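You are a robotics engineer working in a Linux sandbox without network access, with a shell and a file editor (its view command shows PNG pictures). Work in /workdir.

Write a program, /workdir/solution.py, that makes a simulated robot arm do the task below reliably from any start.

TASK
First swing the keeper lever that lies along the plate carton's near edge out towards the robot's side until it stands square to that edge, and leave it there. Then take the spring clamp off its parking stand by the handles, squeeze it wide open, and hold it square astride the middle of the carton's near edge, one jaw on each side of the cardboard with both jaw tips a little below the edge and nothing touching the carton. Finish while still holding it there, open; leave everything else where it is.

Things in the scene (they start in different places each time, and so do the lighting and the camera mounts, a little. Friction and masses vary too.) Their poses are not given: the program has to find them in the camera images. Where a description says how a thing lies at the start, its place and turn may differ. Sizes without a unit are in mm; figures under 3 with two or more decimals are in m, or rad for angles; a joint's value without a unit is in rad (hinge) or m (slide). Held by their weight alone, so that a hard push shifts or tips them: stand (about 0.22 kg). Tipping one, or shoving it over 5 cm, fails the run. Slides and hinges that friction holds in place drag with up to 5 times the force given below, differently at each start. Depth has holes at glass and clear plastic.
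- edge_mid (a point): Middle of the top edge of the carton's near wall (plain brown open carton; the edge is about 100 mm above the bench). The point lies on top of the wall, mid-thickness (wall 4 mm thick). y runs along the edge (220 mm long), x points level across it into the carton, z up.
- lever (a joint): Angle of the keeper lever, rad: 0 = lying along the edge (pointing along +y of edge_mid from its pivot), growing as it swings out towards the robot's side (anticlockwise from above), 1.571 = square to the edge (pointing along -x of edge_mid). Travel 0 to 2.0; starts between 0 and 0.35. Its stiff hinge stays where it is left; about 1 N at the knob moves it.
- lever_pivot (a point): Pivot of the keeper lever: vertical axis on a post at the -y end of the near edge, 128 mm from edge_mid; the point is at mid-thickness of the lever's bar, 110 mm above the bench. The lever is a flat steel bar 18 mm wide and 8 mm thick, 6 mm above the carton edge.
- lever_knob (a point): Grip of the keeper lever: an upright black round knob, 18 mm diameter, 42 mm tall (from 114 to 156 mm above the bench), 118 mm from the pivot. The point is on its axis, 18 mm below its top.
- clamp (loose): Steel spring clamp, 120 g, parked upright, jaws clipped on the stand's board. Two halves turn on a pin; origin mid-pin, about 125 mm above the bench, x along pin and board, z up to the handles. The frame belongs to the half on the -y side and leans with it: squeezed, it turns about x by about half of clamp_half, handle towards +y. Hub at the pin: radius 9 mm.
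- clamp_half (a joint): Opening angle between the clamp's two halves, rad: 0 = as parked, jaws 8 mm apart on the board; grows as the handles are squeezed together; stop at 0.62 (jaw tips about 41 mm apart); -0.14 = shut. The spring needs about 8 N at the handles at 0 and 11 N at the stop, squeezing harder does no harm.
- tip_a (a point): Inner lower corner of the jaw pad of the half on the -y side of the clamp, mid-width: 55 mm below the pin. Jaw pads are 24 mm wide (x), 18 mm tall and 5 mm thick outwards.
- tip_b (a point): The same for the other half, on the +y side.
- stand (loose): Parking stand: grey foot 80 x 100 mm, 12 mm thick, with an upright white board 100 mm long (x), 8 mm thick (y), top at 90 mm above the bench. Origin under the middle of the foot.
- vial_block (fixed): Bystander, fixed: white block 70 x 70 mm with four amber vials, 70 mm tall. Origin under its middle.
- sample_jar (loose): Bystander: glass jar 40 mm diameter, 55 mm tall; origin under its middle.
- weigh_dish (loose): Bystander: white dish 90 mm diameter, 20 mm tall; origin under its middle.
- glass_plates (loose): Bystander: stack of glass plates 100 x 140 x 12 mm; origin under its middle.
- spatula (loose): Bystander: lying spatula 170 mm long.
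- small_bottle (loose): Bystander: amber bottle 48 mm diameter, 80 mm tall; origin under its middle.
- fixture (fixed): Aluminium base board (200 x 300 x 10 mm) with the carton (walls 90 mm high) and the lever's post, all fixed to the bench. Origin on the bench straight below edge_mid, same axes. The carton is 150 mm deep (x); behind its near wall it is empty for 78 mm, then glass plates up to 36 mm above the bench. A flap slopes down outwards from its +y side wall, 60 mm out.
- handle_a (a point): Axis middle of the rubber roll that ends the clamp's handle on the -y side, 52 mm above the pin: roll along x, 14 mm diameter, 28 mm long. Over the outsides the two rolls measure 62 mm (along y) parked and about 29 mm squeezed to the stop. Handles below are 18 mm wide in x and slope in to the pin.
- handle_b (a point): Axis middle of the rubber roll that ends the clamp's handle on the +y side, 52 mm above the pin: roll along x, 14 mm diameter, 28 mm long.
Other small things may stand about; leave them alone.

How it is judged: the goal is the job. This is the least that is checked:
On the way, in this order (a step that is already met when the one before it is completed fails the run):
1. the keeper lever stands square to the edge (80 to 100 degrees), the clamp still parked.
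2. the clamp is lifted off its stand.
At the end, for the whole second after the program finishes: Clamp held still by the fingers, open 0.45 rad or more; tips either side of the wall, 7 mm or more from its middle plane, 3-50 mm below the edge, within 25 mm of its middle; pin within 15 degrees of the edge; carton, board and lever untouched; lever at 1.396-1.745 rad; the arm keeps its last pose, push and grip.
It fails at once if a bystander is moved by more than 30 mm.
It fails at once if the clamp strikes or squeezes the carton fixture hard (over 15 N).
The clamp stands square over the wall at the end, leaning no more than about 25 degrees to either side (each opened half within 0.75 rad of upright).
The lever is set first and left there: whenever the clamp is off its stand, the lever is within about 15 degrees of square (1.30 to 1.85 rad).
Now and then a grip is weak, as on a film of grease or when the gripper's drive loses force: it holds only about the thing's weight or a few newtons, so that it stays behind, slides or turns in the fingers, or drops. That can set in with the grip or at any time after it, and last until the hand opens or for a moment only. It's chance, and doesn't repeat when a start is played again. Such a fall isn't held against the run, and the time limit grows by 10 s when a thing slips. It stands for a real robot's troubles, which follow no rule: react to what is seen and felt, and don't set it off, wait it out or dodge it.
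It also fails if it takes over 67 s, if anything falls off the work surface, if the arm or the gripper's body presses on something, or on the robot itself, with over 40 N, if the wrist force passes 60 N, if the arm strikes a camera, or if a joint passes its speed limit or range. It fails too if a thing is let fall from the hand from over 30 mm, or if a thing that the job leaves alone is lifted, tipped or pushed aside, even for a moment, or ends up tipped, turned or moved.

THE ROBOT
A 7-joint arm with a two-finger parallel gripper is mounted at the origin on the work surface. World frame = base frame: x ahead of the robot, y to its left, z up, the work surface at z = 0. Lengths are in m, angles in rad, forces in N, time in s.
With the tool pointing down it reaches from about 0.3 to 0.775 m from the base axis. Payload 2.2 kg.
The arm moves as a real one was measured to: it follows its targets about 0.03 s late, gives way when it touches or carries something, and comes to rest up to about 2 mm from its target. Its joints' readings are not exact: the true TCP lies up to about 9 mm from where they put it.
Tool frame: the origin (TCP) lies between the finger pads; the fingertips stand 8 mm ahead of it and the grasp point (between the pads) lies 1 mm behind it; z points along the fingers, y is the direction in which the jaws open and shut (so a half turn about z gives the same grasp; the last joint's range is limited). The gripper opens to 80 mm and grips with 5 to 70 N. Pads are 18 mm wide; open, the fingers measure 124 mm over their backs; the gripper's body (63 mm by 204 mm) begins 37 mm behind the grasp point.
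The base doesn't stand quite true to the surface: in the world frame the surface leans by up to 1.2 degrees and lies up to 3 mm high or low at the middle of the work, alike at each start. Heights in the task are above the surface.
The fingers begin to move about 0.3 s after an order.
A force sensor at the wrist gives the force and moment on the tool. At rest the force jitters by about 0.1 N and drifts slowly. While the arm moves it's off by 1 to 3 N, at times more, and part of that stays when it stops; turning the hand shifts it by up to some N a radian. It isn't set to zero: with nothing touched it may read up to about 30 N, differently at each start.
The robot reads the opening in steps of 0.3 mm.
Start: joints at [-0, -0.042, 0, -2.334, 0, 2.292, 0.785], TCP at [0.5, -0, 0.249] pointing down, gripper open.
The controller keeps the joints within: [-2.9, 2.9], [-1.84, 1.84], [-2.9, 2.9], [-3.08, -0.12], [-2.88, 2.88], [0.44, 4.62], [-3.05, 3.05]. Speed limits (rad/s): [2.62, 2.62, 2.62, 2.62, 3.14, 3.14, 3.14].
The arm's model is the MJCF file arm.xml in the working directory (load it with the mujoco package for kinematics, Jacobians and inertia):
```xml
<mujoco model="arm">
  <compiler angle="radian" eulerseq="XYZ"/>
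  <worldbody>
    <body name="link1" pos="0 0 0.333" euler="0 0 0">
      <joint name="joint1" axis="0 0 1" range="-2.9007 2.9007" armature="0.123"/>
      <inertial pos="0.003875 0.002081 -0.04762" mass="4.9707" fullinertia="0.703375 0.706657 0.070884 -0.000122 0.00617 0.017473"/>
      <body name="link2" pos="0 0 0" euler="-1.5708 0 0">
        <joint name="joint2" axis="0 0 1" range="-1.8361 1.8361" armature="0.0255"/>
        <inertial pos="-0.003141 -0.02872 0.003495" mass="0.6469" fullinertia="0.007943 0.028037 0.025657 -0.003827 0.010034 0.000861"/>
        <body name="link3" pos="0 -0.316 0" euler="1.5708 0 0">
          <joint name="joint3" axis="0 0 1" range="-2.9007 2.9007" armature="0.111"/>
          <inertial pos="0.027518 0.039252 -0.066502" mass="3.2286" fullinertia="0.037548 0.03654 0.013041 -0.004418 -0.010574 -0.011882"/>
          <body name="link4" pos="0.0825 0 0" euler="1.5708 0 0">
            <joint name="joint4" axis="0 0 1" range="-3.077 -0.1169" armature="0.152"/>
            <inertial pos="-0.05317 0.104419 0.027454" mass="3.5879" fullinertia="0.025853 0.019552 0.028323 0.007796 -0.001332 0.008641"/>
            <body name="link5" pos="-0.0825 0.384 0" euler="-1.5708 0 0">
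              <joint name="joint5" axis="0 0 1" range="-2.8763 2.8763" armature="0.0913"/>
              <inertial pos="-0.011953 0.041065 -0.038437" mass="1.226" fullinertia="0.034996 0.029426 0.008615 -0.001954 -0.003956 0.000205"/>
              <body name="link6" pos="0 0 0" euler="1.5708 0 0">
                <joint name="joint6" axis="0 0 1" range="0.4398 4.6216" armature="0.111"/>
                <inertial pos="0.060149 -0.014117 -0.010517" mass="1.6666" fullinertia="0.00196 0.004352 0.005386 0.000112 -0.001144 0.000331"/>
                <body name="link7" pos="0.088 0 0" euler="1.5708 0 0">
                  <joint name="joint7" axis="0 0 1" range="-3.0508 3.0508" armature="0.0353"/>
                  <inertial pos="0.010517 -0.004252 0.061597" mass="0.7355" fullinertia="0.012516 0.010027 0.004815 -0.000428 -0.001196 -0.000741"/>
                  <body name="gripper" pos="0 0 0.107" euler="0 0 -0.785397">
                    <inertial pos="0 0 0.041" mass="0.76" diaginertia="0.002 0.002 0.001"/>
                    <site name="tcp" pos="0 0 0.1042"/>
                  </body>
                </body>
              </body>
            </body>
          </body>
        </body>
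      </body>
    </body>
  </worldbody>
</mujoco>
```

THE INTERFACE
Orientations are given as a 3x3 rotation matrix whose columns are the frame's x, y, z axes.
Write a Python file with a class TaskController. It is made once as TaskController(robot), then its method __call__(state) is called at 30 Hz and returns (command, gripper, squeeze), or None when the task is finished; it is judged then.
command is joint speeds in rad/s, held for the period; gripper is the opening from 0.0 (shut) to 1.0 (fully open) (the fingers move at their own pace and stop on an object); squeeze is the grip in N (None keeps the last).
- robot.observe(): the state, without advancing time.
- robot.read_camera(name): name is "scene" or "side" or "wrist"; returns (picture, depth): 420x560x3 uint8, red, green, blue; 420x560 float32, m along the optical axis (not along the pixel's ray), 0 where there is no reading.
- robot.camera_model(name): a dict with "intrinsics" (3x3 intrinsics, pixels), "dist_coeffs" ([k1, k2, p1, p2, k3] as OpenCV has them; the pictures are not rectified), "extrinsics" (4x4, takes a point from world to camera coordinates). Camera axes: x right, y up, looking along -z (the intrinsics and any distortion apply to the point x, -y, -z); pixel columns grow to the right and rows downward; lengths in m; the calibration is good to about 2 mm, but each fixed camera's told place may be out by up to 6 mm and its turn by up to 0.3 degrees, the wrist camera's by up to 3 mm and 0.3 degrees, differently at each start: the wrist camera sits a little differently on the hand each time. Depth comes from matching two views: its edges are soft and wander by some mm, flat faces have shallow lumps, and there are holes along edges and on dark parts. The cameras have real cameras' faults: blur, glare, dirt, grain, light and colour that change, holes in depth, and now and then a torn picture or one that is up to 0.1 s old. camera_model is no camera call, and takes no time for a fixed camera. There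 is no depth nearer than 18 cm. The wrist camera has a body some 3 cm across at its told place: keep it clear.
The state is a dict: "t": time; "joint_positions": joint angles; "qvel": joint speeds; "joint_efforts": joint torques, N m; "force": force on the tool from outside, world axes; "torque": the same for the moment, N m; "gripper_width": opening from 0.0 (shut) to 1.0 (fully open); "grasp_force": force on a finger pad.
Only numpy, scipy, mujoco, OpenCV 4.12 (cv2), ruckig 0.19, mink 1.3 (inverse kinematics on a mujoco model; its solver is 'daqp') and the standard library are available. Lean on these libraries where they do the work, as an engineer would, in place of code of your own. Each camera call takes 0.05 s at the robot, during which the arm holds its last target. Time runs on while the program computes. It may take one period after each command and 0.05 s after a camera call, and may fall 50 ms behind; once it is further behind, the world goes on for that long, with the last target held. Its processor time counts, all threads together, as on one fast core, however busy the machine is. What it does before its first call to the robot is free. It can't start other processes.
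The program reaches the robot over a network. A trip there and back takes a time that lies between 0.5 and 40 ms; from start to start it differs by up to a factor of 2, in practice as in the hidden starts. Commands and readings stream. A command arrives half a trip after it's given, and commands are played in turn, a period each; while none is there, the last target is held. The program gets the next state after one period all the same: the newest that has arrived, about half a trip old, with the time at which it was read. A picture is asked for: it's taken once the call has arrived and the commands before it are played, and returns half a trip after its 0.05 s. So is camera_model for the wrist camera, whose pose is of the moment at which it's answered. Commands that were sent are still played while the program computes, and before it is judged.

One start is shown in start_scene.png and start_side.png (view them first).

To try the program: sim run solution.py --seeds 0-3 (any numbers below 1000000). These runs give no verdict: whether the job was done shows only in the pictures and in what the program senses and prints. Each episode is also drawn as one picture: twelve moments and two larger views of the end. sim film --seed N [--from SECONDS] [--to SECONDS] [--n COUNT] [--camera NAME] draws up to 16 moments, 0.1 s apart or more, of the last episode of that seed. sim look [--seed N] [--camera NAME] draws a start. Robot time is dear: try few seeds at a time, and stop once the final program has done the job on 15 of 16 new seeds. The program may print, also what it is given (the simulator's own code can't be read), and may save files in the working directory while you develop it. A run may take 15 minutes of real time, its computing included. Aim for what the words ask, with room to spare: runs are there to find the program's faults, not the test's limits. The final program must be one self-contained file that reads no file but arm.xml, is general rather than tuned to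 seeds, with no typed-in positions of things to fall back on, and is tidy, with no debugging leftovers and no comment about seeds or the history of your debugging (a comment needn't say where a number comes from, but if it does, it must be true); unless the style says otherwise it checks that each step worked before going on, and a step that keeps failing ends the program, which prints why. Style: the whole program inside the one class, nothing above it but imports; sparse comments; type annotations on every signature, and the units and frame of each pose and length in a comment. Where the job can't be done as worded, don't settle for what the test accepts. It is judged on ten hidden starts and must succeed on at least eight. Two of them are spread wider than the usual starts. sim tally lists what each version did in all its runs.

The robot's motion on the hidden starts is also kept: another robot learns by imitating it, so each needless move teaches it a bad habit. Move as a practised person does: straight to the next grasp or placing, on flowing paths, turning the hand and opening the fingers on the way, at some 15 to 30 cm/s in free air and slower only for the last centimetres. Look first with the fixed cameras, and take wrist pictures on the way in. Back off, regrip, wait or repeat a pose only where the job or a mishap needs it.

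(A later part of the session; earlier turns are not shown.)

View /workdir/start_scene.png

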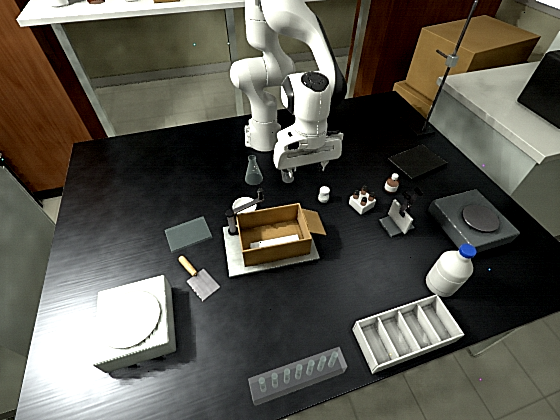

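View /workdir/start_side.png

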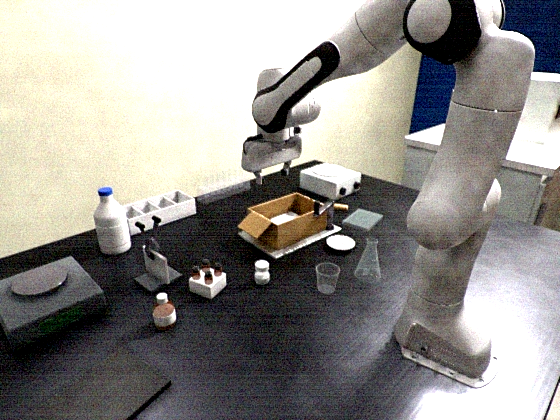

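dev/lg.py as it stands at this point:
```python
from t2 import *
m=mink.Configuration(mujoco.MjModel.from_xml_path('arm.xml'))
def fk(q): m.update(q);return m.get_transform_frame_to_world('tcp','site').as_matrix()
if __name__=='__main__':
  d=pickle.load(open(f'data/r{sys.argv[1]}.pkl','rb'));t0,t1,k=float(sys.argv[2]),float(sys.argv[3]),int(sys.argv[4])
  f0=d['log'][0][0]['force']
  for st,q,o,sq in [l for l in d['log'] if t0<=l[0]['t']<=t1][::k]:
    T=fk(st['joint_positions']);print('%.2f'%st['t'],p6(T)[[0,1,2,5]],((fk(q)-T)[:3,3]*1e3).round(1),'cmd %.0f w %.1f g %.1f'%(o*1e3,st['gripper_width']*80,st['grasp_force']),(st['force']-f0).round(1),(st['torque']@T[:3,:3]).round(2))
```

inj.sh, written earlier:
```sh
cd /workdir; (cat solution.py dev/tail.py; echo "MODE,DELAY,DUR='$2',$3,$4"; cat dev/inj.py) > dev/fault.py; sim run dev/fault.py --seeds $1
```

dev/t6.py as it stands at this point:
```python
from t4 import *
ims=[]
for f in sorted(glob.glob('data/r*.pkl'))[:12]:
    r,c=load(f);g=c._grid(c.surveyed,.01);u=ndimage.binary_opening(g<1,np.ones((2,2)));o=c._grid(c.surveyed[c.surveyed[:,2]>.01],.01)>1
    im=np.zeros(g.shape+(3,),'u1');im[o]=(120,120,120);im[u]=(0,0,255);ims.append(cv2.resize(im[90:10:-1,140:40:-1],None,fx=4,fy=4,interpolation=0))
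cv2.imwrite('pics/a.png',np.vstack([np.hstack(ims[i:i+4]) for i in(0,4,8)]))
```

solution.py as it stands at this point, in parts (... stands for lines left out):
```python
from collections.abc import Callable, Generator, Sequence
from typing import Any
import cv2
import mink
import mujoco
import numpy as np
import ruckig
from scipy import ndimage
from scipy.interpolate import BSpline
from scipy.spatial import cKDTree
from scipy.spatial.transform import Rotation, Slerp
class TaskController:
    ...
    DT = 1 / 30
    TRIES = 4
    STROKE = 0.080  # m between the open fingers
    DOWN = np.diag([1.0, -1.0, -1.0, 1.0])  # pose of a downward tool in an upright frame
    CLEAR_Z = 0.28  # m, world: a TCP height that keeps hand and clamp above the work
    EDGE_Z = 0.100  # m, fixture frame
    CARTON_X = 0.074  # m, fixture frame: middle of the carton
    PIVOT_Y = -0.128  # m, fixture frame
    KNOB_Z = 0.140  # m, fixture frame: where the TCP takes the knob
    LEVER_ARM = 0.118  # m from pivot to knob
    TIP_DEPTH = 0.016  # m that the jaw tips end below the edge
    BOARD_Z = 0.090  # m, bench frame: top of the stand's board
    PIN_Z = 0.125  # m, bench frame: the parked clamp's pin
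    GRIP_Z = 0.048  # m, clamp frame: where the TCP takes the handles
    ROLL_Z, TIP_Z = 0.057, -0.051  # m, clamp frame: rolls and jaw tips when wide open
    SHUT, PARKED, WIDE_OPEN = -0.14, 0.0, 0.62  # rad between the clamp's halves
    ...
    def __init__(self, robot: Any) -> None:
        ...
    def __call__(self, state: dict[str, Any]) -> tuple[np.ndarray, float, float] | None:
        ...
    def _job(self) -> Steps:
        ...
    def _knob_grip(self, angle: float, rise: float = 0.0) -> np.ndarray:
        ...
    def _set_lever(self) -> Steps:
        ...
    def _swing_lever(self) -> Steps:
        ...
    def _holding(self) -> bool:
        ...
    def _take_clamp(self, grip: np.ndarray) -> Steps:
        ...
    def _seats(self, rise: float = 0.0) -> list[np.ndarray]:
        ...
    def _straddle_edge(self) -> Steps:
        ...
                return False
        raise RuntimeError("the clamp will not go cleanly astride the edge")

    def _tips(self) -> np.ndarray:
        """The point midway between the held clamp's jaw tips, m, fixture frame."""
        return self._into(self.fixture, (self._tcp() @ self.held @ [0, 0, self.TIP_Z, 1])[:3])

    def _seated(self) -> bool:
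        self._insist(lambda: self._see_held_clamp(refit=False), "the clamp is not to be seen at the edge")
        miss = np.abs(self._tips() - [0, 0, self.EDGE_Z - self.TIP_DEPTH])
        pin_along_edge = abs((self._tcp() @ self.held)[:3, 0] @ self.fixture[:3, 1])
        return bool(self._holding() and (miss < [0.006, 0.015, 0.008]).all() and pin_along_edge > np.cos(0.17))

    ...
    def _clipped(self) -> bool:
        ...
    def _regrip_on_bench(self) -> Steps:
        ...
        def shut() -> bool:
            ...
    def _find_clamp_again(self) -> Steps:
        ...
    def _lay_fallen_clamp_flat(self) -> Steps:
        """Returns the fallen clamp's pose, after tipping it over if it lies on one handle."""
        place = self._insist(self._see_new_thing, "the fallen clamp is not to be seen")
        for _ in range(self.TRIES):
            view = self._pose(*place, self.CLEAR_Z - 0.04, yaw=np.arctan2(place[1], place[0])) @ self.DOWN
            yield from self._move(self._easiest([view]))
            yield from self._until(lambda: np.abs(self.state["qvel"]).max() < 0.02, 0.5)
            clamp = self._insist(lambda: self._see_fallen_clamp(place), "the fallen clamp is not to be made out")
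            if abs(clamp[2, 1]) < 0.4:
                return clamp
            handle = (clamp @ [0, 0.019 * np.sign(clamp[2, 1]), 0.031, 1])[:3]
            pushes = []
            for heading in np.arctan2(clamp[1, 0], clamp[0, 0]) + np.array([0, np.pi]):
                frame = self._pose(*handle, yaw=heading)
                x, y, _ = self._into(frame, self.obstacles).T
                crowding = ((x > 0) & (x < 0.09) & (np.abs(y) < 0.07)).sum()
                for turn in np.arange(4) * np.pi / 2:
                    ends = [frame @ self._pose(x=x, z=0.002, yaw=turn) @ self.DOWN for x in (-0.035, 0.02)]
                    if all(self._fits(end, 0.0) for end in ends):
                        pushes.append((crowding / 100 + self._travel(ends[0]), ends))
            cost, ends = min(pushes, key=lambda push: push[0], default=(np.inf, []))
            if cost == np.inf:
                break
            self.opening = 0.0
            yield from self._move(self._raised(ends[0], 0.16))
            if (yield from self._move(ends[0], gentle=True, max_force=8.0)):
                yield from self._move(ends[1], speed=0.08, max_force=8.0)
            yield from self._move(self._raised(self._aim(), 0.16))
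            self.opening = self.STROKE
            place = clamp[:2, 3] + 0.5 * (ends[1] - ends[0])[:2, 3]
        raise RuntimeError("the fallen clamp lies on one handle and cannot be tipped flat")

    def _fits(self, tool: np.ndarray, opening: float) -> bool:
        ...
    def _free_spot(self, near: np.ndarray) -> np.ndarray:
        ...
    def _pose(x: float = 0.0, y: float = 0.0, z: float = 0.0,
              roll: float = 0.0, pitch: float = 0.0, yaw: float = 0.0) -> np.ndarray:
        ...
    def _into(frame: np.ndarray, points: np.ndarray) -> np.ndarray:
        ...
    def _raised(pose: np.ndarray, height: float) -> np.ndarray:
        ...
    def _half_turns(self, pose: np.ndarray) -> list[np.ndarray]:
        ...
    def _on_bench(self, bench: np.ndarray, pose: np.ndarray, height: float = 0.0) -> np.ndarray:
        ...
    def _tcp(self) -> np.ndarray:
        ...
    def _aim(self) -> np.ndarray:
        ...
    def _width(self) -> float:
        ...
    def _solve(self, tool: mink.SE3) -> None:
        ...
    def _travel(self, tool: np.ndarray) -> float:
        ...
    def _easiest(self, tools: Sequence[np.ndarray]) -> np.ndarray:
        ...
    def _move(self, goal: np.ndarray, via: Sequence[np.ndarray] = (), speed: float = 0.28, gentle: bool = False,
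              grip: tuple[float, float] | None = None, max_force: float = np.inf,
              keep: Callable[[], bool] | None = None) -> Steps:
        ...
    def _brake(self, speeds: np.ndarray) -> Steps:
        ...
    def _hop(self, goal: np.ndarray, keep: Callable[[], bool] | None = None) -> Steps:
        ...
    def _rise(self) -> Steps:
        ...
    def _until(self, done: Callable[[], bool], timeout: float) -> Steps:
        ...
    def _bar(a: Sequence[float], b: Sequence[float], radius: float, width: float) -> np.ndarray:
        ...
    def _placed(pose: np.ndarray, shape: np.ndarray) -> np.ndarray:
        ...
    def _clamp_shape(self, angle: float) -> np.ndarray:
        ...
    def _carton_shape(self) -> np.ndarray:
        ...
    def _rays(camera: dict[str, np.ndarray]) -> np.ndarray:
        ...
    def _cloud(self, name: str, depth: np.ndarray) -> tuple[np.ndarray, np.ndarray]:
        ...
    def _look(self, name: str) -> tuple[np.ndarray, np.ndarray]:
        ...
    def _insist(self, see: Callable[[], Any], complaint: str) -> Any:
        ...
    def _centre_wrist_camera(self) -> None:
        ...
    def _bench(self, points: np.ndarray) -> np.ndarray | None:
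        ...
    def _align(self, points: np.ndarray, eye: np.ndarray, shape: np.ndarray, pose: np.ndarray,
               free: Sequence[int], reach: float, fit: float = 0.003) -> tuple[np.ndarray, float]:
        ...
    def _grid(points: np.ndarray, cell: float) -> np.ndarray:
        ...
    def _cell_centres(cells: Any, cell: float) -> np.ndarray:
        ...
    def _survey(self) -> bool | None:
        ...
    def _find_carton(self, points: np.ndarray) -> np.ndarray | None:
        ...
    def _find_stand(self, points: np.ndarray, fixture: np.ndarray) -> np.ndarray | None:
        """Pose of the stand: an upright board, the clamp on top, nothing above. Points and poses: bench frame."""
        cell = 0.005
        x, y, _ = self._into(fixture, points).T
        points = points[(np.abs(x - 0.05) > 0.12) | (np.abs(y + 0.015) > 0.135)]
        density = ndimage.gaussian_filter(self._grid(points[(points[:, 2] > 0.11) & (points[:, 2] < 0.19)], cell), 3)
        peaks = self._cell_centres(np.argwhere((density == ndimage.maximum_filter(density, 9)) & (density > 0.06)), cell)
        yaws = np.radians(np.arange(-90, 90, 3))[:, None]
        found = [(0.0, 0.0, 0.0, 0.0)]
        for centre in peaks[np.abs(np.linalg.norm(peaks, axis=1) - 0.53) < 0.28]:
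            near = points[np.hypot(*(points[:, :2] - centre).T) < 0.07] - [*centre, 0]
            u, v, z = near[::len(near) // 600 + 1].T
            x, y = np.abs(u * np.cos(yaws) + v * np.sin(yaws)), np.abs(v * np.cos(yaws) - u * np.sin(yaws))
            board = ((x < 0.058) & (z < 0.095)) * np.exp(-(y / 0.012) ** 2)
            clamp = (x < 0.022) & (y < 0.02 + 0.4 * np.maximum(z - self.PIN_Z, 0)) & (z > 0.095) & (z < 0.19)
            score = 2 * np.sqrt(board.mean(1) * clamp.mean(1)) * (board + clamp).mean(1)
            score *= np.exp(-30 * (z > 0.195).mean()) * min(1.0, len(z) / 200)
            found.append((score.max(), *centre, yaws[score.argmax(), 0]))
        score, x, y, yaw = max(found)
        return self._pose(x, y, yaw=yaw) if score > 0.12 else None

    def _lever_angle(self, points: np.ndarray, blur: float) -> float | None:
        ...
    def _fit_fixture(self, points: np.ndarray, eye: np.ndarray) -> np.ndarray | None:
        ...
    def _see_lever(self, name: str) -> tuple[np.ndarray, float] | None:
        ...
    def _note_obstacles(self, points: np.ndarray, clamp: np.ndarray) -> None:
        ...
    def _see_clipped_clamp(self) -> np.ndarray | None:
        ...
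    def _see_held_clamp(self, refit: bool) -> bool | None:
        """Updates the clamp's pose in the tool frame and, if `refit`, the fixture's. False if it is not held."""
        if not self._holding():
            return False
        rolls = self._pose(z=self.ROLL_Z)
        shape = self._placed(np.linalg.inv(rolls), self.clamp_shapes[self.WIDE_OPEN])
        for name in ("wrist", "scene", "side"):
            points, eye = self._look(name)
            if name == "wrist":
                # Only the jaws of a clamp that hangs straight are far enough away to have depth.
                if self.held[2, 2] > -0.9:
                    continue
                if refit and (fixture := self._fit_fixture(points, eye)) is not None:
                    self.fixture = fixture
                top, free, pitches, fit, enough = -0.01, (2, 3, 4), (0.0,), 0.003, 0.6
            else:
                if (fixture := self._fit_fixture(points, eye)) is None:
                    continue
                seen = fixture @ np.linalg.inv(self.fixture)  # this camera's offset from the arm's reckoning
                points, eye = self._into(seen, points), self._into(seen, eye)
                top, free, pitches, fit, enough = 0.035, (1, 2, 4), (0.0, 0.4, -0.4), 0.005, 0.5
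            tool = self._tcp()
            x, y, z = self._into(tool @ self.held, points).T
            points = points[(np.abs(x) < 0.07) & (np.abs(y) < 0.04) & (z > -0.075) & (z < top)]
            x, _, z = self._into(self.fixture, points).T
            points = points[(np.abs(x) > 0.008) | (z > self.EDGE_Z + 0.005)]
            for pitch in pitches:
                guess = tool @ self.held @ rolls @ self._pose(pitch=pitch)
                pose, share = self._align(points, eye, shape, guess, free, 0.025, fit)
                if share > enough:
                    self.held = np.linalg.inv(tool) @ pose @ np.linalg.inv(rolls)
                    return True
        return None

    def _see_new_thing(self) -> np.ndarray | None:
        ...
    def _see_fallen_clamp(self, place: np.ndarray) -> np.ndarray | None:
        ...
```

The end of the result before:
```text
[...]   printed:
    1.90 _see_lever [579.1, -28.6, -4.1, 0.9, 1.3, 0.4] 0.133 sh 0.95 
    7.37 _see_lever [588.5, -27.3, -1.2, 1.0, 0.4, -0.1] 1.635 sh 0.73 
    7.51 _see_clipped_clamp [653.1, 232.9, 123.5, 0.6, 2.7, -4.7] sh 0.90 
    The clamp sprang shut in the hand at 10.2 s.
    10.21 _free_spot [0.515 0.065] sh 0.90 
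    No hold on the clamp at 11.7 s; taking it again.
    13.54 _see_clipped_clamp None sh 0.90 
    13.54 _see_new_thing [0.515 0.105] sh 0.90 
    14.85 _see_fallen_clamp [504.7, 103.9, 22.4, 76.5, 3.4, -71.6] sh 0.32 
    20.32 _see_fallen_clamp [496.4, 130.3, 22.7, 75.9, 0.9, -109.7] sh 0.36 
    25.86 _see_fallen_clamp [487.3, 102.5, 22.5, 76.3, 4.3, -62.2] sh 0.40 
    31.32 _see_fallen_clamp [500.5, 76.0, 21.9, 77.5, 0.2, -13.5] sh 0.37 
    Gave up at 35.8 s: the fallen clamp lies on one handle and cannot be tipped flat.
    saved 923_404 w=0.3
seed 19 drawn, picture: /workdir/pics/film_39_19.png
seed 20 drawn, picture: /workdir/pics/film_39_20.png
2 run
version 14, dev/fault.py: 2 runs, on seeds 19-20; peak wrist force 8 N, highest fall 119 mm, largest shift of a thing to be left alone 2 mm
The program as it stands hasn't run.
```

```bash
cd /workdir; python - <<'E'
s=open('solution.py').read()
def rep(a,b):
    global s
    assert s.count(a)==1,a
    s=s.replace(a,b)
a=s.index("            handle = (clamp @ [0, 0.019");b=s.index("        raise RuntimeError(\"the fallen clamp lies on one")
s=s[:a]+'''            # The fingers go loosely either side of the upper handle, so that it cannot spin away.
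            handle, gap = (clamp @ [0, 0.017 * np.sign(clamp[2, 1]), 0.027, 1])[:3], 0.025
            pushes = []
            for frame in self._half_turns(self._pose(*handle, yaw=np.arctan2(clamp[1, 0], clamp[0, 0]))):
                x, y, _ = self._into(frame, self.obstacles).T
                crowding = ((x > 0) & (x < 0.09) & (np.abs(y) < 0.07)).sum()
                for turn in (-np.pi / 2, np.pi / 2):
                    ends = [frame @ self._pose(x=x, z=z, yaw=turn) @ self.DOWN for x, z in ((0, 0), (0.045, 0.003))]
                    if all(self._fits(end, gap) for end in ends):
                        pushes.append((crowding / 100 + self._travel(ends[0]), ends))
            cost, ends = min(pushes, key=lambda push: push[0], default=(np.inf, []))
            if cost == np.inf:
                break
            self.opening = gap
            yield from self._move(self._raised(ends[0], 0.14))
            if (yield from self._move(ends[0], gentle=True, max_force=8.0)):
                yield from self._move(ends[1], speed=0.08, max_force=8.0)
            yield from self._move(self._raised(self._aim(), 0.14))
            self.opening = self.STROKE
            place = clamp[:2, 3] + 0.6 * (ends[1] - ends[0])[:2, 3]
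'''+s[b:]
rep('''        peaks = self._cell_centres(np.argwhere((density == ndimage.maximum_filter(density, 9)) & (density > 0.06)), cell)
''','''        peaks = np.argwhere((density == ndimage.maximum_filter(density, 9)) & (density > 0.06))
        peaks = self._cell_centres(peaks, cell)
''')
open('solution.py','w').write(s)
E
sh dev/inj.sh 20 open 0.6 0.5; sh dev/inj.sh 14 open 0.3 0.5; sim tally | tail -3;python - <<'E'
import cv2,numpy as np,glob,os
g=lambda n:cv2.imread(max(glob.glob(f'pics/film_*_{n}.png'),key=os.path.getmtime))[675:]
cv2.imwrite('pics/a.png',np.vstack([g(19),g(20),g(14)]))
E
```

View /workdir/pics/a.png

```text
seed 20: ran (17.69 s, 1.53 s of it while the program computed)
  peaks (forces smoothed over 0.04 s; joint_speed as a share of its limit): {'wrist_N': 8.27, 'joint_speed': 0.59}
  printed:
    1.85 _see_lever [579.2, -28.5, -4.1, 0.9, 1.3, 0.4] 0.131 sh 0.95 
    7.35 _see_lever [588.4, -28.4, -1.3, 0.9, 0.4, 0.3] 1.623 sh 0.70 
    7.49 _see_clipped_clamp [653.3, 233.1, 123.7, 0.5, 1.9, -4.3] sh 0.89 
    The clamp sprang shut in the hand at 10.2 s.
    10.19 _free_spot [0.535 0.085] sh 0.89 
    No hold on the clamp at 11.7 s; taking it again.
    13.53 _see_clipped_clamp None sh 0.89 
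    13.53 _see_new_thing [0.525 0.095] sh 0.89 
    14.80 _see_fallen_clamp None sh 0.24 
    15.18 _see_fallen_clamp None sh 0.24 
    15.56 _see_fallen_clamp None sh 0.20 
    15.98 _see_fallen_clamp None sh 0.24 
    Gave up at 14.7 s: the fallen clamp is not to be made out.
    saved 923_404 w=80.1
seed 20 drawn, picture: /workdir/pics/film_40_20.png
1 run
seed 14: ran (49.63 s, 1.8 s of it while the program computed)
  peaks (forces smoothed over 0.04 s; joint_speed as a share of its limit): {'wrist_N': 6.22, 'joint_speed': 0.77}
  printed:
    1.78 _see_lever [514.1, -174.5, -7.2, 1.1, 1.1, 10.2] 0.218 sh 0.93 
    7.88 _see_lever [520.0, -169.5, -0.3, 1.3, 0.3, 10.3] 1.609 sh 0.74 
    8.03 _see_clipped_clamp [624.1, 253.4, 123.2, 0.3, 1.4, 0.3] sh 0.90 
    The clamp sprang shut in the hand at 10.4 s.
    10.36 _free_spot [0.515 0.215] sh 0.90 
    No hold on the clamp at 11.9 s; taking it again.
    13.76 _see_clipped_clamp None sh 0.90 
    13.76 _see_new_thing [0.625 0.175] sh 0.90 
    15.00 _see_fallen_clamp [616.0, 174.8, 23.5, 82.1, -3.7, -14.8] sh 0.34 
    20.78 _see_fallen_clamp [648.6, 160.1, 24.7, 82.8, 0.2, 4.3] sh 0.42 
    27.01 _see_fallen_clamp [682.0, 161.8, 24.4, 83.4, -0.6, 21.9] sh 0.54 
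    33.23 _see_fallen_clamp [719.3, 175.6, 8.4, -88.6, 89.8, -142.8] sh 0.40 
    40.77 _see_held_clamp 1.0 sh 0.51 [-49.4, -1.9, 25.5, 180.0, -66.8, 0.0]
    41.88 _see_held_clamp 1.0 sh 0.52 [-60.9, -2.5, 19.0, 180.0, -74.3, 0.0]
    41.88 _seated 0.0 sh 0.52 
    42.92 _see_held_clamp 1.0 sh 0.78 [-58.8, -2.0, 30.1, 180.0, -62.8, 0.0]
    43.99 _see_held_clamp 1.0 sh 0.56 [-60.9, -2.6, 19.1, 180.0, -74.1, 0.0]
    43.99 _seated 0.0 sh 0.56 
    45.01 _see_held_clamp 1.0 sh 0.71 [-59.9, -1.9, 27.8, 180.0, -65.5, 0.0]
    46.08 _see_held_clamp 1.0 sh 0.52 [-57.3, -2.1, 17.9, 180.0, -74.0, 0.0]
    46.08 _seated 0.0 sh 0.52 
    47.06 _see_held_clamp 1.0 sh 0.67 [-59.1, -0.6, 30.3, 180.0, -62.9, 0.0]
    48.09 _see_held_clamp 1.0 sh 0.56 [-59.6, -2.9, 18.8, 180.0, -74.5, 0.0]
    48.09 _seated 0.0 sh 0.56 
    Gave up at 48.0 s: the clamp will not go cleanly astride the edge.
    saved 690_301 w=26.2
seed 14 drawn, picture: /workdir/pics/film_41_14.png
1 run
version 15, dev/fault.py: 1 runs, on seeds 20; peak wrist force 8 N, highest fall 106 mm, largest shift of a thing to be left alone 0 mm
version 16, dev/fault.py: 1 runs, on seeds 14; peak wrist force 6 N, highest fall 59 mm, largest shift of a thing to be left alone 0 mm
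The program as it stands hasn't run.
```

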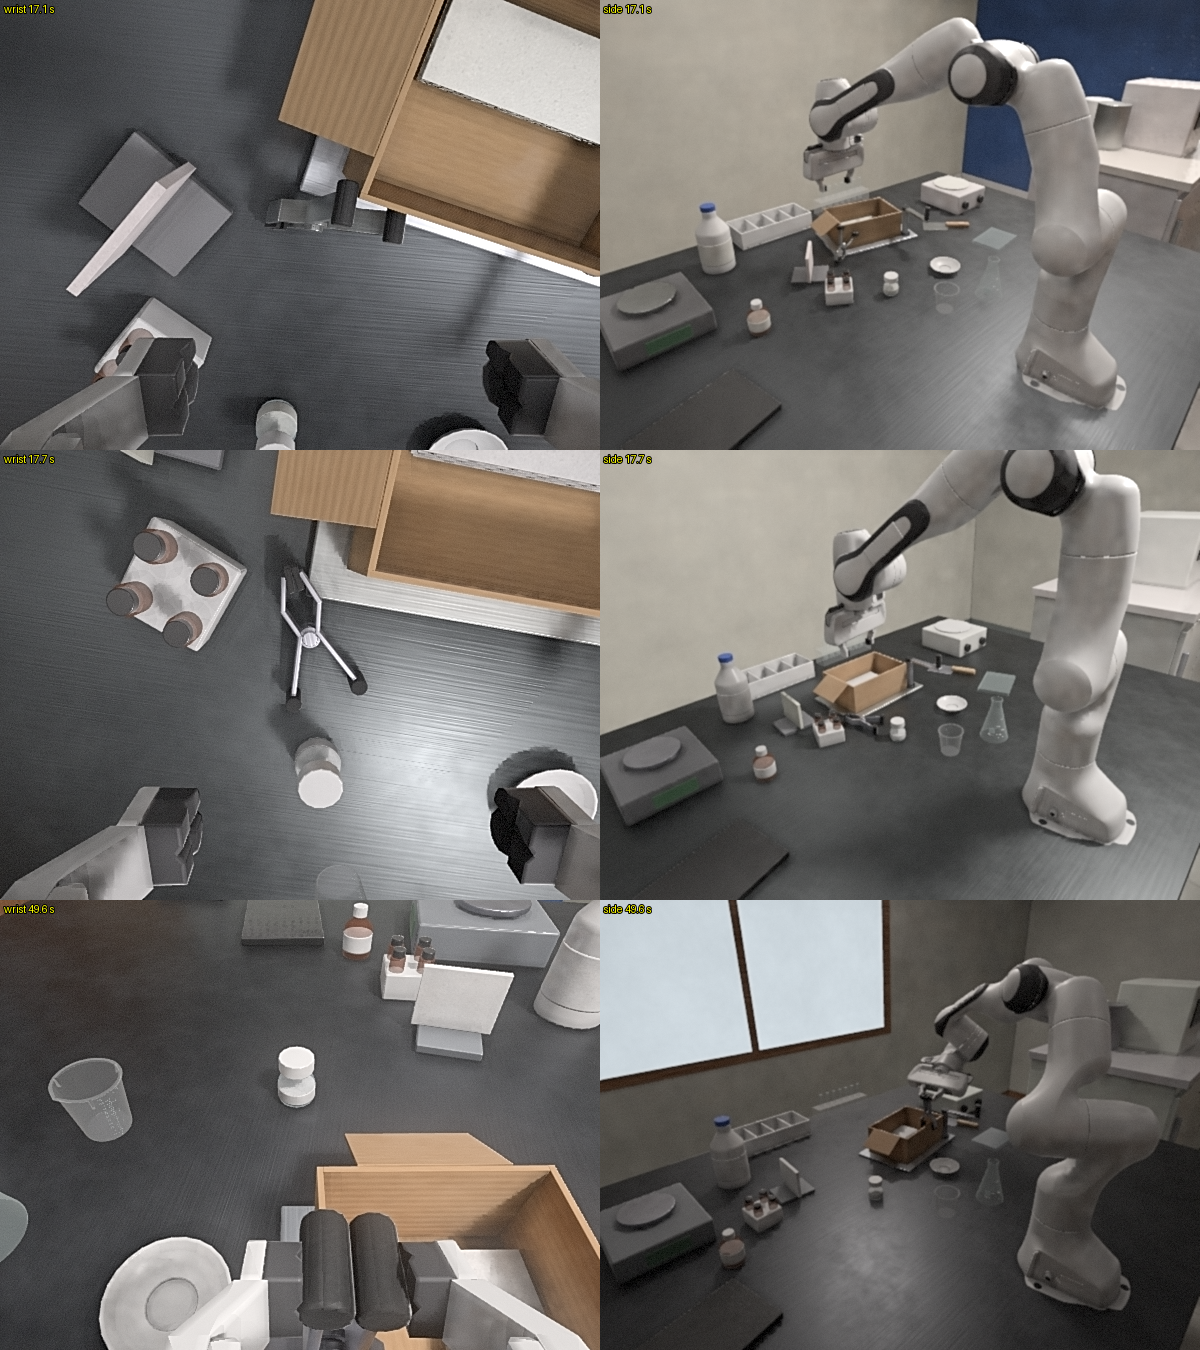

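```bash
cd /workdir; python - <<'E'
s=open('solution.py').read()
def rep(a,b):
    global s
    assert s.count(a)==1,a
    s=s.replace(a,b)
a=s.index("            # The fingers go loosely");b=s.index("    def _fits")
s=s[:a]+'''            place = yield from self._roll_over(clamp)
        raise RuntimeError("the fallen clamp will not lie flat")

    def _roll_over(self, clamp: np.ndarray) -> Steps:
        """Leans a clamp at this pose past its balance by the upper handle; returns the xy (m) it should fall to."""
        handle, gap = (clamp @ [0, 0.017 * np.sign(clamp[2, 1]), 0.027, 1])[:3], 0.04
        height = self._into(self.fixture, handle)[2]
        ways = []
        for foot in self._half_turns(self._pose(*handle[:2], handle[2] - height, yaw=np.arctan2(clamp[1, 0], clamp[0, 0]))):
            leaning = foot @ self._pose(x=0.014, z=0.01, pitch=0.72) @ self._pose(x=-0.014)
            for pinch in self._half_turns(self._pose(z=height, yaw=np.pi / 2) @ self.DOWN):
                if self._fits(foot @ pinch, gap) and self._fits(leaning @ pinch, gap):
                    ways.append((self._travel(foot @ pinch) + self._travel(leaning @ pinch), foot, leaning, pinch))
        travel, *way = min(ways, key=lambda way: way[0], default=(np.inf,))
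        if travel == np.inf:
            raise RuntimeError("the fallen clamp lies on one handle, with no room to turn it over")
        foot, leaning, pinch = way
        self.opening = gap
        yield from self._move(self._raised(foot @ pinch, 0.14))
        if (yield from self._move(foot @ pinch, gentle=True, grip=(0.0, 15.0), max_force=8.0)):
            yield from self._until(lambda: self.state["grasp_force"] > 5, 1.0)
            yield from self._move(leaning @ pinch, speed=0.15, max_force=10.0)
        self.opening = gap
        yield from self._until(lambda: self._width() > gap - 0.002, 1.0)
        yield from self._move(self._raised(self._aim(), 0.16))
        self.opening = self.STROKE
        return clamp[:2, 3] + 0.035 * foot[:2, 0]

'''+s[b:]
rep('''        for foot in self._half_turns(self._pose(*handle[:2], handle[2] - height, yaw=np.arctan2(clamp[1, 0], clamp[0, 0]))):
''','''        for foot in self._half_turns(self._on_bench(self.fixture, self._pose(*handle) @ self._pose(yaw=heading))):
''')
rep('''        height = self._into(self.fixture, handle)[2]
''','''        height, heading = self._into(self.fixture, handle)[2], np.arctan2(clamp[1, 0], clamp[0, 0])
''')
rep("self._pose(*handle) @ self._pose(yaw=heading)","self._pose(*handle, yaw=heading)")
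rep('''        self._insist(lambda: self._see_held_clamp(refit=False), "the clamp is not to be seen at the edge")
''','''        if self._hangs_straight():
            self._insist(lambda: self._see_held_clamp(refit=False), "the clamp is not to be seen at the edge")
''')
rep('''                # Only the jaws of a clamp that hangs straight are far enough away to have depth.
                if self.held[2, 2] > -0.9:
''','''                if not self._hangs_straight():
''')
rep('''    def _seated(self)''','''    def _hangs_straight(self) -> bool:
        """Whether the held clamp points along the fingers, so that the wrist camera has depth on its jaws."""
        return bool(-self.held[2, 2] > np.cos(0.25))

    def _seated(self)''')
rep("after tipping it over","after turning it over")
open('solution.py','w').write(s)
E
awk 'length>120{print FNR": "length}' solution.py; sh dev/inj.sh 14 open 0.3 0.5;  sh dev/inj.sh 21 open 0.9 0.5; sim tally | tail -3
```

```text
seed 14: ran (16.73 s, 0.65 s of it while the program computed)
  peaks (forces smoothed over 0.04 s; joint_speed as a share of its limit): {'wrist_N': 6.26, 'joint_speed': 0.6}
  printed:
    1.73 _see_lever [514.1, -174.6, -7.2, 1.1, 1.1, 10.2] 0.219 sh 0.93 
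    7.83 _see_lever [520.5, -169.9, -0.1, 1.3, 0.3, 10.1] 1.602 sh 0.69 
    7.97 _see_clipped_clamp [624.1, 253.5, 123.1, 0.3, 1.5, -0.4] sh 0.89 
    The clamp sprang shut in the hand at 10.4 s.
    10.36 _free_spot [0.515 0.205] sh 0.89 
    No hold on the clamp at 11.9 s; taking it again.
    13.76 _see_clipped_clamp None sh 0.89 
    13.76 _see_new_thing [0.625 0.165] sh 0.89 
    15.00 _see_fallen_clamp [612.0, 168.8, 26.2, 83.6, 5.0, -3.1] sh 0.45 
    Gave up at 14.9 s: the fallen clamp lies on one handle, with no room to turn it over.
    saved 690_301 w=80.1
seed 14 drawn, picture: /workdir/pics/film_42_14.png
1 run
seed 21: ran (43.93 s, 1.75 s of it while the program computed)
  peaks (forces smoothed over 0.04 s; joint_speed as a share of its limit): {'wrist_N': 10.93, 'joint_speed': 0.73}
  printed:
    1.91 _see_lever [503.3, -201.6, -7.6, 0.5, 1.7, -11.8] 0.215 sh 0.92 
    8.28 _see_lever [511.1, -200.1, 2.8, 1.0, 0.7, -11.8] 1.592 sh 0.69 
    8.41 _see_clipped_clamp [452.1, 368.0, 127.2, 1.1, 1.2, 38.1] sh 0.89 
    The clamp sprang shut in the hand at 11.3 s.
    11.34 _free_spot [0.465 0.205] sh 0.89 
    No hold on the clamp at 13.0 s; taking it again.
    15.28 _see_clipped_clamp None sh 0.89 
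    15.28 _see_new_thing [0.435 0.105] sh 0.89 
    16.47 _see_fallen_clamp [434.1, 113.2, 22.3, 77.4, 1.0, -10.9] sh 0.98 
    23.49 _see_fallen_clamp [437.6, 111.1, 22.5, 77.9, 1.8, -14.8] sh 0.99 
    30.46 _see_fallen_clamp [439.3, 108.4, 22.4, 77.3, 1.5, -18.4] sh 0.97 
    37.32 _see_fallen_clamp [441.0, 106.0, 22.3, 77.3, 1.5, -22.2] sh 0.98 
    Gave up at 42.6 s: the fallen clamp will not lie flat.
    saved 987_351 w=39.9
seed 21 drawn, picture: /workdir/pics/film_43_21.png
1 run
version 17, dev/fault.py: 1 runs, on seeds 14; peak wrist force 6 N, highest fall 67 mm, largest shift of a thing to be left alone 0 mm
version 18, dev/fault.py: 1 runs, on seeds 21; peak wrist force 11 N, highest fall 110 mm, largest shift of a thing to be left alone 148 mm
The program as it stands hasn't run.
```

```bash
cd /workdir; python dev/lg.py 987_351 18 22 4; sim film --seed 21 --from 18.8 --to 22 --n 12 --camera wrist
```

View /workdir/pics/film_43_21.png

```text
18.02 [430.6  90.4 140.1  78.7] [-0.3  0.5 -0.1] cmd 40 w 39.9 g 0.0 [ 0.2 -0.1 -0.2] [-0.29 -0.18  0.49]
18.16 [430.5  90.8 140.   79.1] [-0.3  0.1 -0.2] cmd 40 w 39.9 g 0.0 [-0.2 -0.1  0.5] [-0.31 -0.15  0.51]
18.29 [430.4  90.9 139.8  79.1] [-0.2  0.  -5.1] cmd 40 w 39.9 g 0.0 [-0.4  0.1  0.6] [-0.31 -0.16  0.51]
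18.43 [429.7  91.  132.8  79.1] [  0.5  -0.1 -15.8] cmd 40 w 39.9 g 0.0 [-0.3  0.3  1.6] [-0.29 -0.15  0.5 ]
18.56 [428.9  91.1 109.1  79.2] [  1.3  -0.2 -18. ] cmd 40 w 39.9 g 0.0 [ 0.1 -0.1  0.9] [-0.32 -0.15  0.5 ]
18.69 [428.2  90.7  79.5  79.2] [ 2.1  0.2 -9.9] cmd 40 w 39.9 g 0.0 [-1.2  0.3 -0.1] [-0.26 -0.18  0.5 ]
18.82 [429.1  90.6  61.2  79.2] [ 1.1  0.3 -5.6] cmd 40 w 39.9 g 0.0 [ 0.6 -0.5 -0.8] [-0.31 -0.17  0.51]
18.96 [429.5  90.5  51.5  79.2] [ 0.8  0.4 -3.3] cmd 0 w 39.9 g 0.0 [-0.1  0.4 -0.2] [-0.3  -0.17  0.52]
19.09 [429.6  90.5  46.2  79.2] [ 0.7  0.4 -0.9] cmd 0 w 39.9 g 0.0 [-0.1  0.  -0.4] [-0.3  -0.16  0.51]
19.23 [429.9  90.4  44.9  79.2] [ 0.4  0.5 -0.1] cmd 0 w 39.9 g 0.0 [ 0.4 -0.   0. ] [-0.3  -0.15  0.52]
19.36 [430.2  90.5  45.3  79.2] [ 0.1  0.4 -0.5] cmd 0 w 35.4 g 0.0 [0.  0.4 0.6] [-0.3  -0.15  0.5 ]
19.49 [430.1  90.4  45.2  79.2] [ 0.1  0.5 -0.4] cmd 0 w 22.6 g 0.0 [0.2 0.2 0.3] [-0.27 -0.18  0.49]
19.62 [430.1  90.6  45.2  79.2] [ 0.5  0.3 -0.3] cmd 0 w 17.5 g 15.0 [ 0.2 -0.5  0.4] [-0.32 -0.22  0.5 ]
19.76 [429.7  91.   45.2  79.1] [ 5.  -1.   0.5] cmd 0 w 17.5 g 15.0 [0.2 0.  2.7] [-0.53 -0.05  0.51]
19.89 [431.5  88.8  46.3  79. ] [11.9 -0.5  1.2] cmd 0 w 17.5 g 15.0 [-0.4  1.4 -0.3] [-0.51 -0.11  0.52]
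20.02 [443.   85.6  48.6  79. ] [9.7 0.9 0.6] cmd 0 w 17.5 g 15.0 [ 1.4 -1.5 -0.1] [-1.1  -0.08  0.51]
20.16 [452.2  84.9  49.5  79. ] [ 9.4 -0.1  1.8] cmd 0 w 17.5 g 15.0 [-0.1 -0.6 -0.6] [-1.36  0.05  0.49]
20.29 [462.8  82.5  48.9  78.8] [0.6 2.  2.7] cmd 0 w 17.5 g 15.0 [ 2.2 -0.7 -1.2] [-1.63  0.08  0.46]
20.43 [465.8  82.4  47.8  79. ] [-2.3  2.   3.8] cmd 40 w 17.5 g 15.0 [ 0.  -0.7 -2.4] [-1.65  0.    0.48]
20.56 [463.8  85.6  52.3  79.4] [-0.3 -1.2 -0.7] cmd 40 w 17.5 g 15.0 [-0.1  0.5 -0.5] [-1.5   0.14  0.44]
20.69 [463.7  83.6  51.4  79.2] [-0.2  0.8  0.3] cmd 40 w 17.5 g 15.0 [-0.1 -0.8 -1.5] [-1.6   0.    0.45]
20.82 [463.6  83.6  50.9  79.1] [-0.1  0.9  0.7] cmd 40 w 25.2 g 0.0 [0.1 0.4 0.4] [-1.4   0.09  0.45]
20.96 [463.6  83.6  51.   79.2] [-0.1  0.8  0.7] cmd 40 w 37.3 g 0.0 [-0.1  0.3  0.2] [-1.38  0.09  0.44]
21.09 [463.6  83.7  51.   79.1] [-0.1  0.7  2.2] cmd 40 w 39.9 g 0.0 [0.2 0.2 0.1] [-1.41  0.06  0.45]
21.23 [464.5  84.1  53.2  79. ] [-1.   0.3 10.9] cmd 40 w 39.9 g 0.1 [ 0.7  0.1 -0.6] [-1.5   0.06  0.43]
21.36 [465.   84.1  68.3  79.1] [-1.6  0.3 19.5] cmd 40 w 39.9 g 0.0 [-0.7 -0.1 -1.8] [-1.51  0.09  0.44]
21.49 [465.8  83.7  98.9  79.1] [-2.3  0.7 18.6] cmd 40 w 39.9 g 0.0 [-0.5 -1.4  0.2] [-1.39  0.09  0.44]
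21.62 [465.4  84.  130.7  79.1] [-2.   0.4 12.6] cmd 40 w 39.9 g 0.0 [-1.4 -0.5  1. ] [-1.33  0.08  0.45]
21.76 [464.5  84.1 152.5  79.1] [-1.   0.3  4.6] cmd 40 w 39.9 g 0.0 [-0.1  1.1  1.9] [-1.29  0.08  0.46]
21.89 [463.9  84.  160.3  79.1] [-0.4  0.5 -0.4] cmd 40 w 39.9 g 0.0 [0.  0.  1.2] [-1.29  0.06  0.42]
picture: /workdir/pics/part_2_21.png
```

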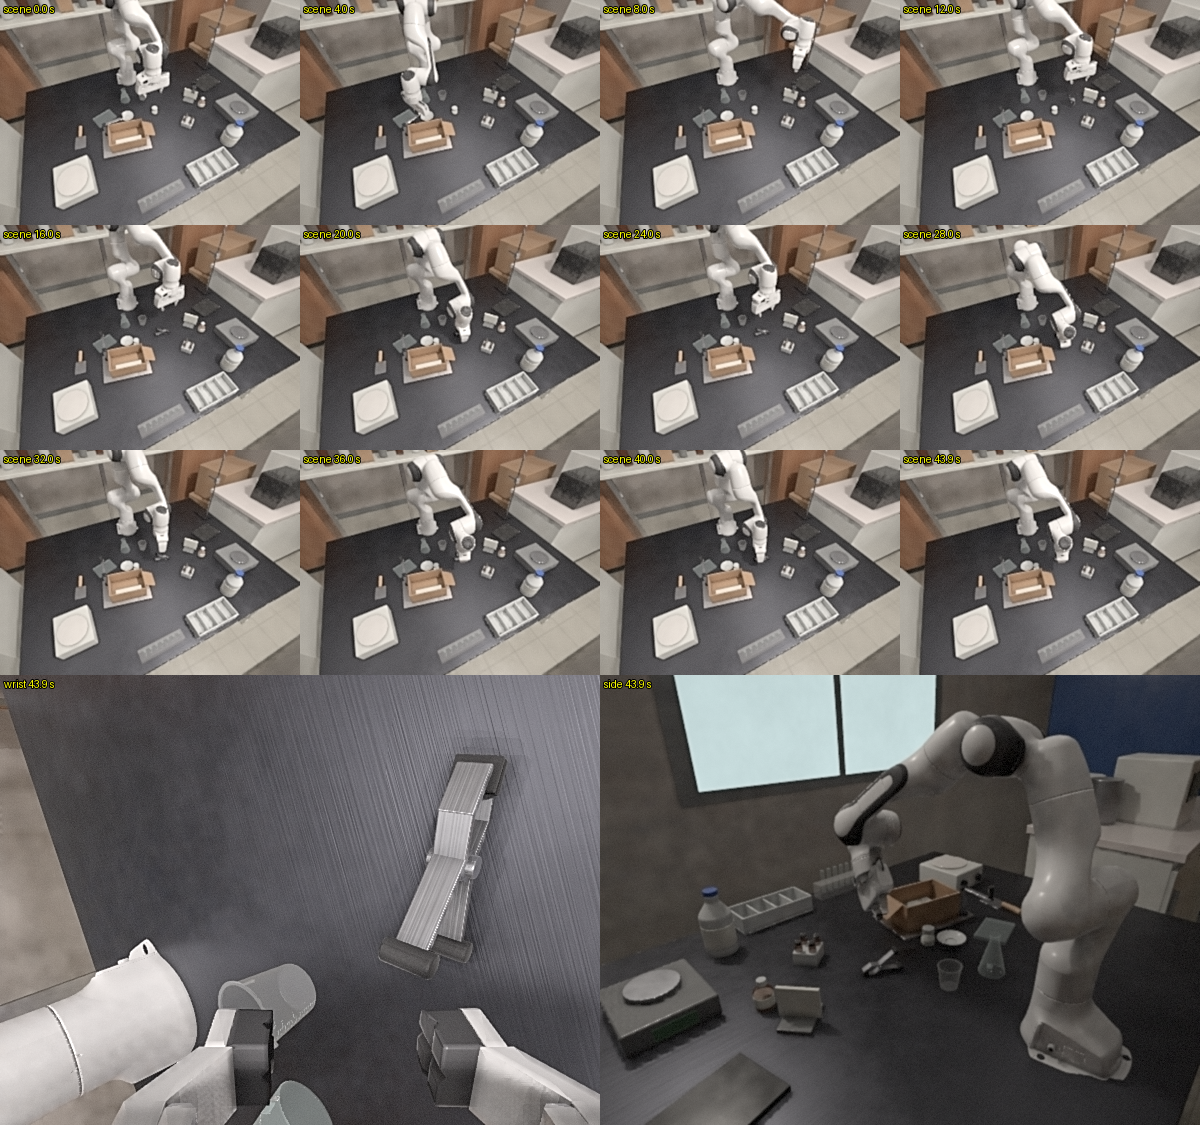

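```bash
cd /workdir; python - <<'E'
s=open('solution.py').read()
a="        yield from self._move(self._raised(self._aim(), 0.16))\n"
assert a in s
s=s.replace(a,"        yield from self._move(self._aim() @ self._pose(z=-0.08))\n        yield from self._move(self._raised(self._aim(), 0.18))\n")
s=s.replace("        yield from self._move(self._aim() @ self._pose(z=-0.08))\n        yield from self._move(self._raised(self._aim(), 0.18))\n","        clear = self._aim() @ self._pose(z=-0.06)  # back along the fingers, or they would right it again\n        yield from self._move(self._raised(clear, 0.18), [(self._aim() @ self._pose(z=-0.05))[:3, 3], clear[:3, 3]])\n")
s=s.replace("[(self._aim() @ self._pose(z=-0.05))[:3, 3], clear[:3, 3]]","[clear[:3, 3]] * 2")
open('solution.py','w').write(s)
E
sh dev/inj.sh 21 open 0.9 0.5; sh dev/inj.sh 11 open 0.7 0.5; sim tally | tail -3
```

```text
seed 21: ran (32.61 s, 0.93 s of it while the program computed)
  peaks (forces smoothed over 0.04 s; joint_speed as a share of its limit): {'wrist_N': 11.05, 'joint_speed': 0.73}
  printed:
    1.90 _see_lever [503.2, -201.7, -7.6, 0.5, 1.7, -11.7] 0.215 sh 0.93 
    8.27 _see_lever [511.8, -199.5, 2.8, 1.0, 0.7, -11.7] 1.607 sh 0.68 
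    8.40 _see_clipped_clamp [452.6, 367.2, 127.3, 0.7, 1.6, 39.9] sh 0.91 
    The clamp sprang shut in the hand at 11.3 s.
    11.33 _free_spot [0.465 0.205] sh 0.91 
    No hold on the clamp at 13.0 s; taking it again.
    15.27 _see_clipped_clamp None sh 0.91 
    15.27 _see_new_thing [0.425 0.105] sh 0.91 
    16.46 _see_fallen_clamp [421.0, 91.6, 22.5, 76.8, -0.0, -17.4] sh 0.98 
    23.50 _see_fallen_clamp [461.9, 80.7, 10.8, -24.6, 88.9, -112.7] sh 0.69 
    30.43 _see_held_clamp 1.0 sh 0.74 [55.4, -4.7, 43.5, -180.0, -55.0, -180.0]
    31.29 _seated 1.0 sh 0.74 
    Done at 31.3 s: lever at 1.61 rad, jaw tips centred -0.7 mm across and -0.6 mm along the edge, 17.3 mm below it.
    saved 987_351 w=25.8
seed 21 drawn, picture: /workdir/pics/film_44_21.png
1 run
seed 11: ran (17.91 s, 0.6 s of it while the program computed)
  peaks (forces smoothed over 0.04 s; joint_speed as a share of its limit): {'wrist_N': 8.48, 'joint_speed': 0.57}
  printed:
    2.07 _see_lever [625.1, -200.8, -9.3, 0.6, 1.8, -13.8] 0.039 sh 0.97 
    8.47 _see_lever [629.1, -205.0, -3.6, 0.7, 0.9, -13.3] 1.565 sh 0.72 
    8.60 _see_clipped_clamp [377.0, 352.2, 127.2, 0.5, 1.2, 40.3] sh 0.90 
    The clamp sprang shut in the hand at 11.3 s.
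    11.30 _free_spot [0.455 0.235] sh 0.90 
    No hold on the clamp at 13.0 s; taking it again.
    15.10 _see_clipped_clamp None sh 0.90 
    15.10 _see_new_thing [0.445 0.165] sh 0.90 
    16.20 _see_fallen_clamp [428.0, 179.3, 22.9, 78.2, 1.9, 19.9] sh 0.65 
    Gave up at 16.1 s: the fallen clamp lies on one handle, with no room to turn it over.
    saved 352_378 w=80.1
seed 11 drawn, picture: /workdir/pics/film_45_11.png
1 run
version 19, dev/fault.py: 1 runs, on seeds 21; peak wrist force 11 N, highest fall 103 mm, largest shift of a thing to be left alone 108 mm
version 20, dev/fault.py: 1 runs, on seeds 11; peak wrist force 8 N, highest fall 98 mm, largest shift of a thing to be left alone 0 mm
The program as it stands hasn't run.
```

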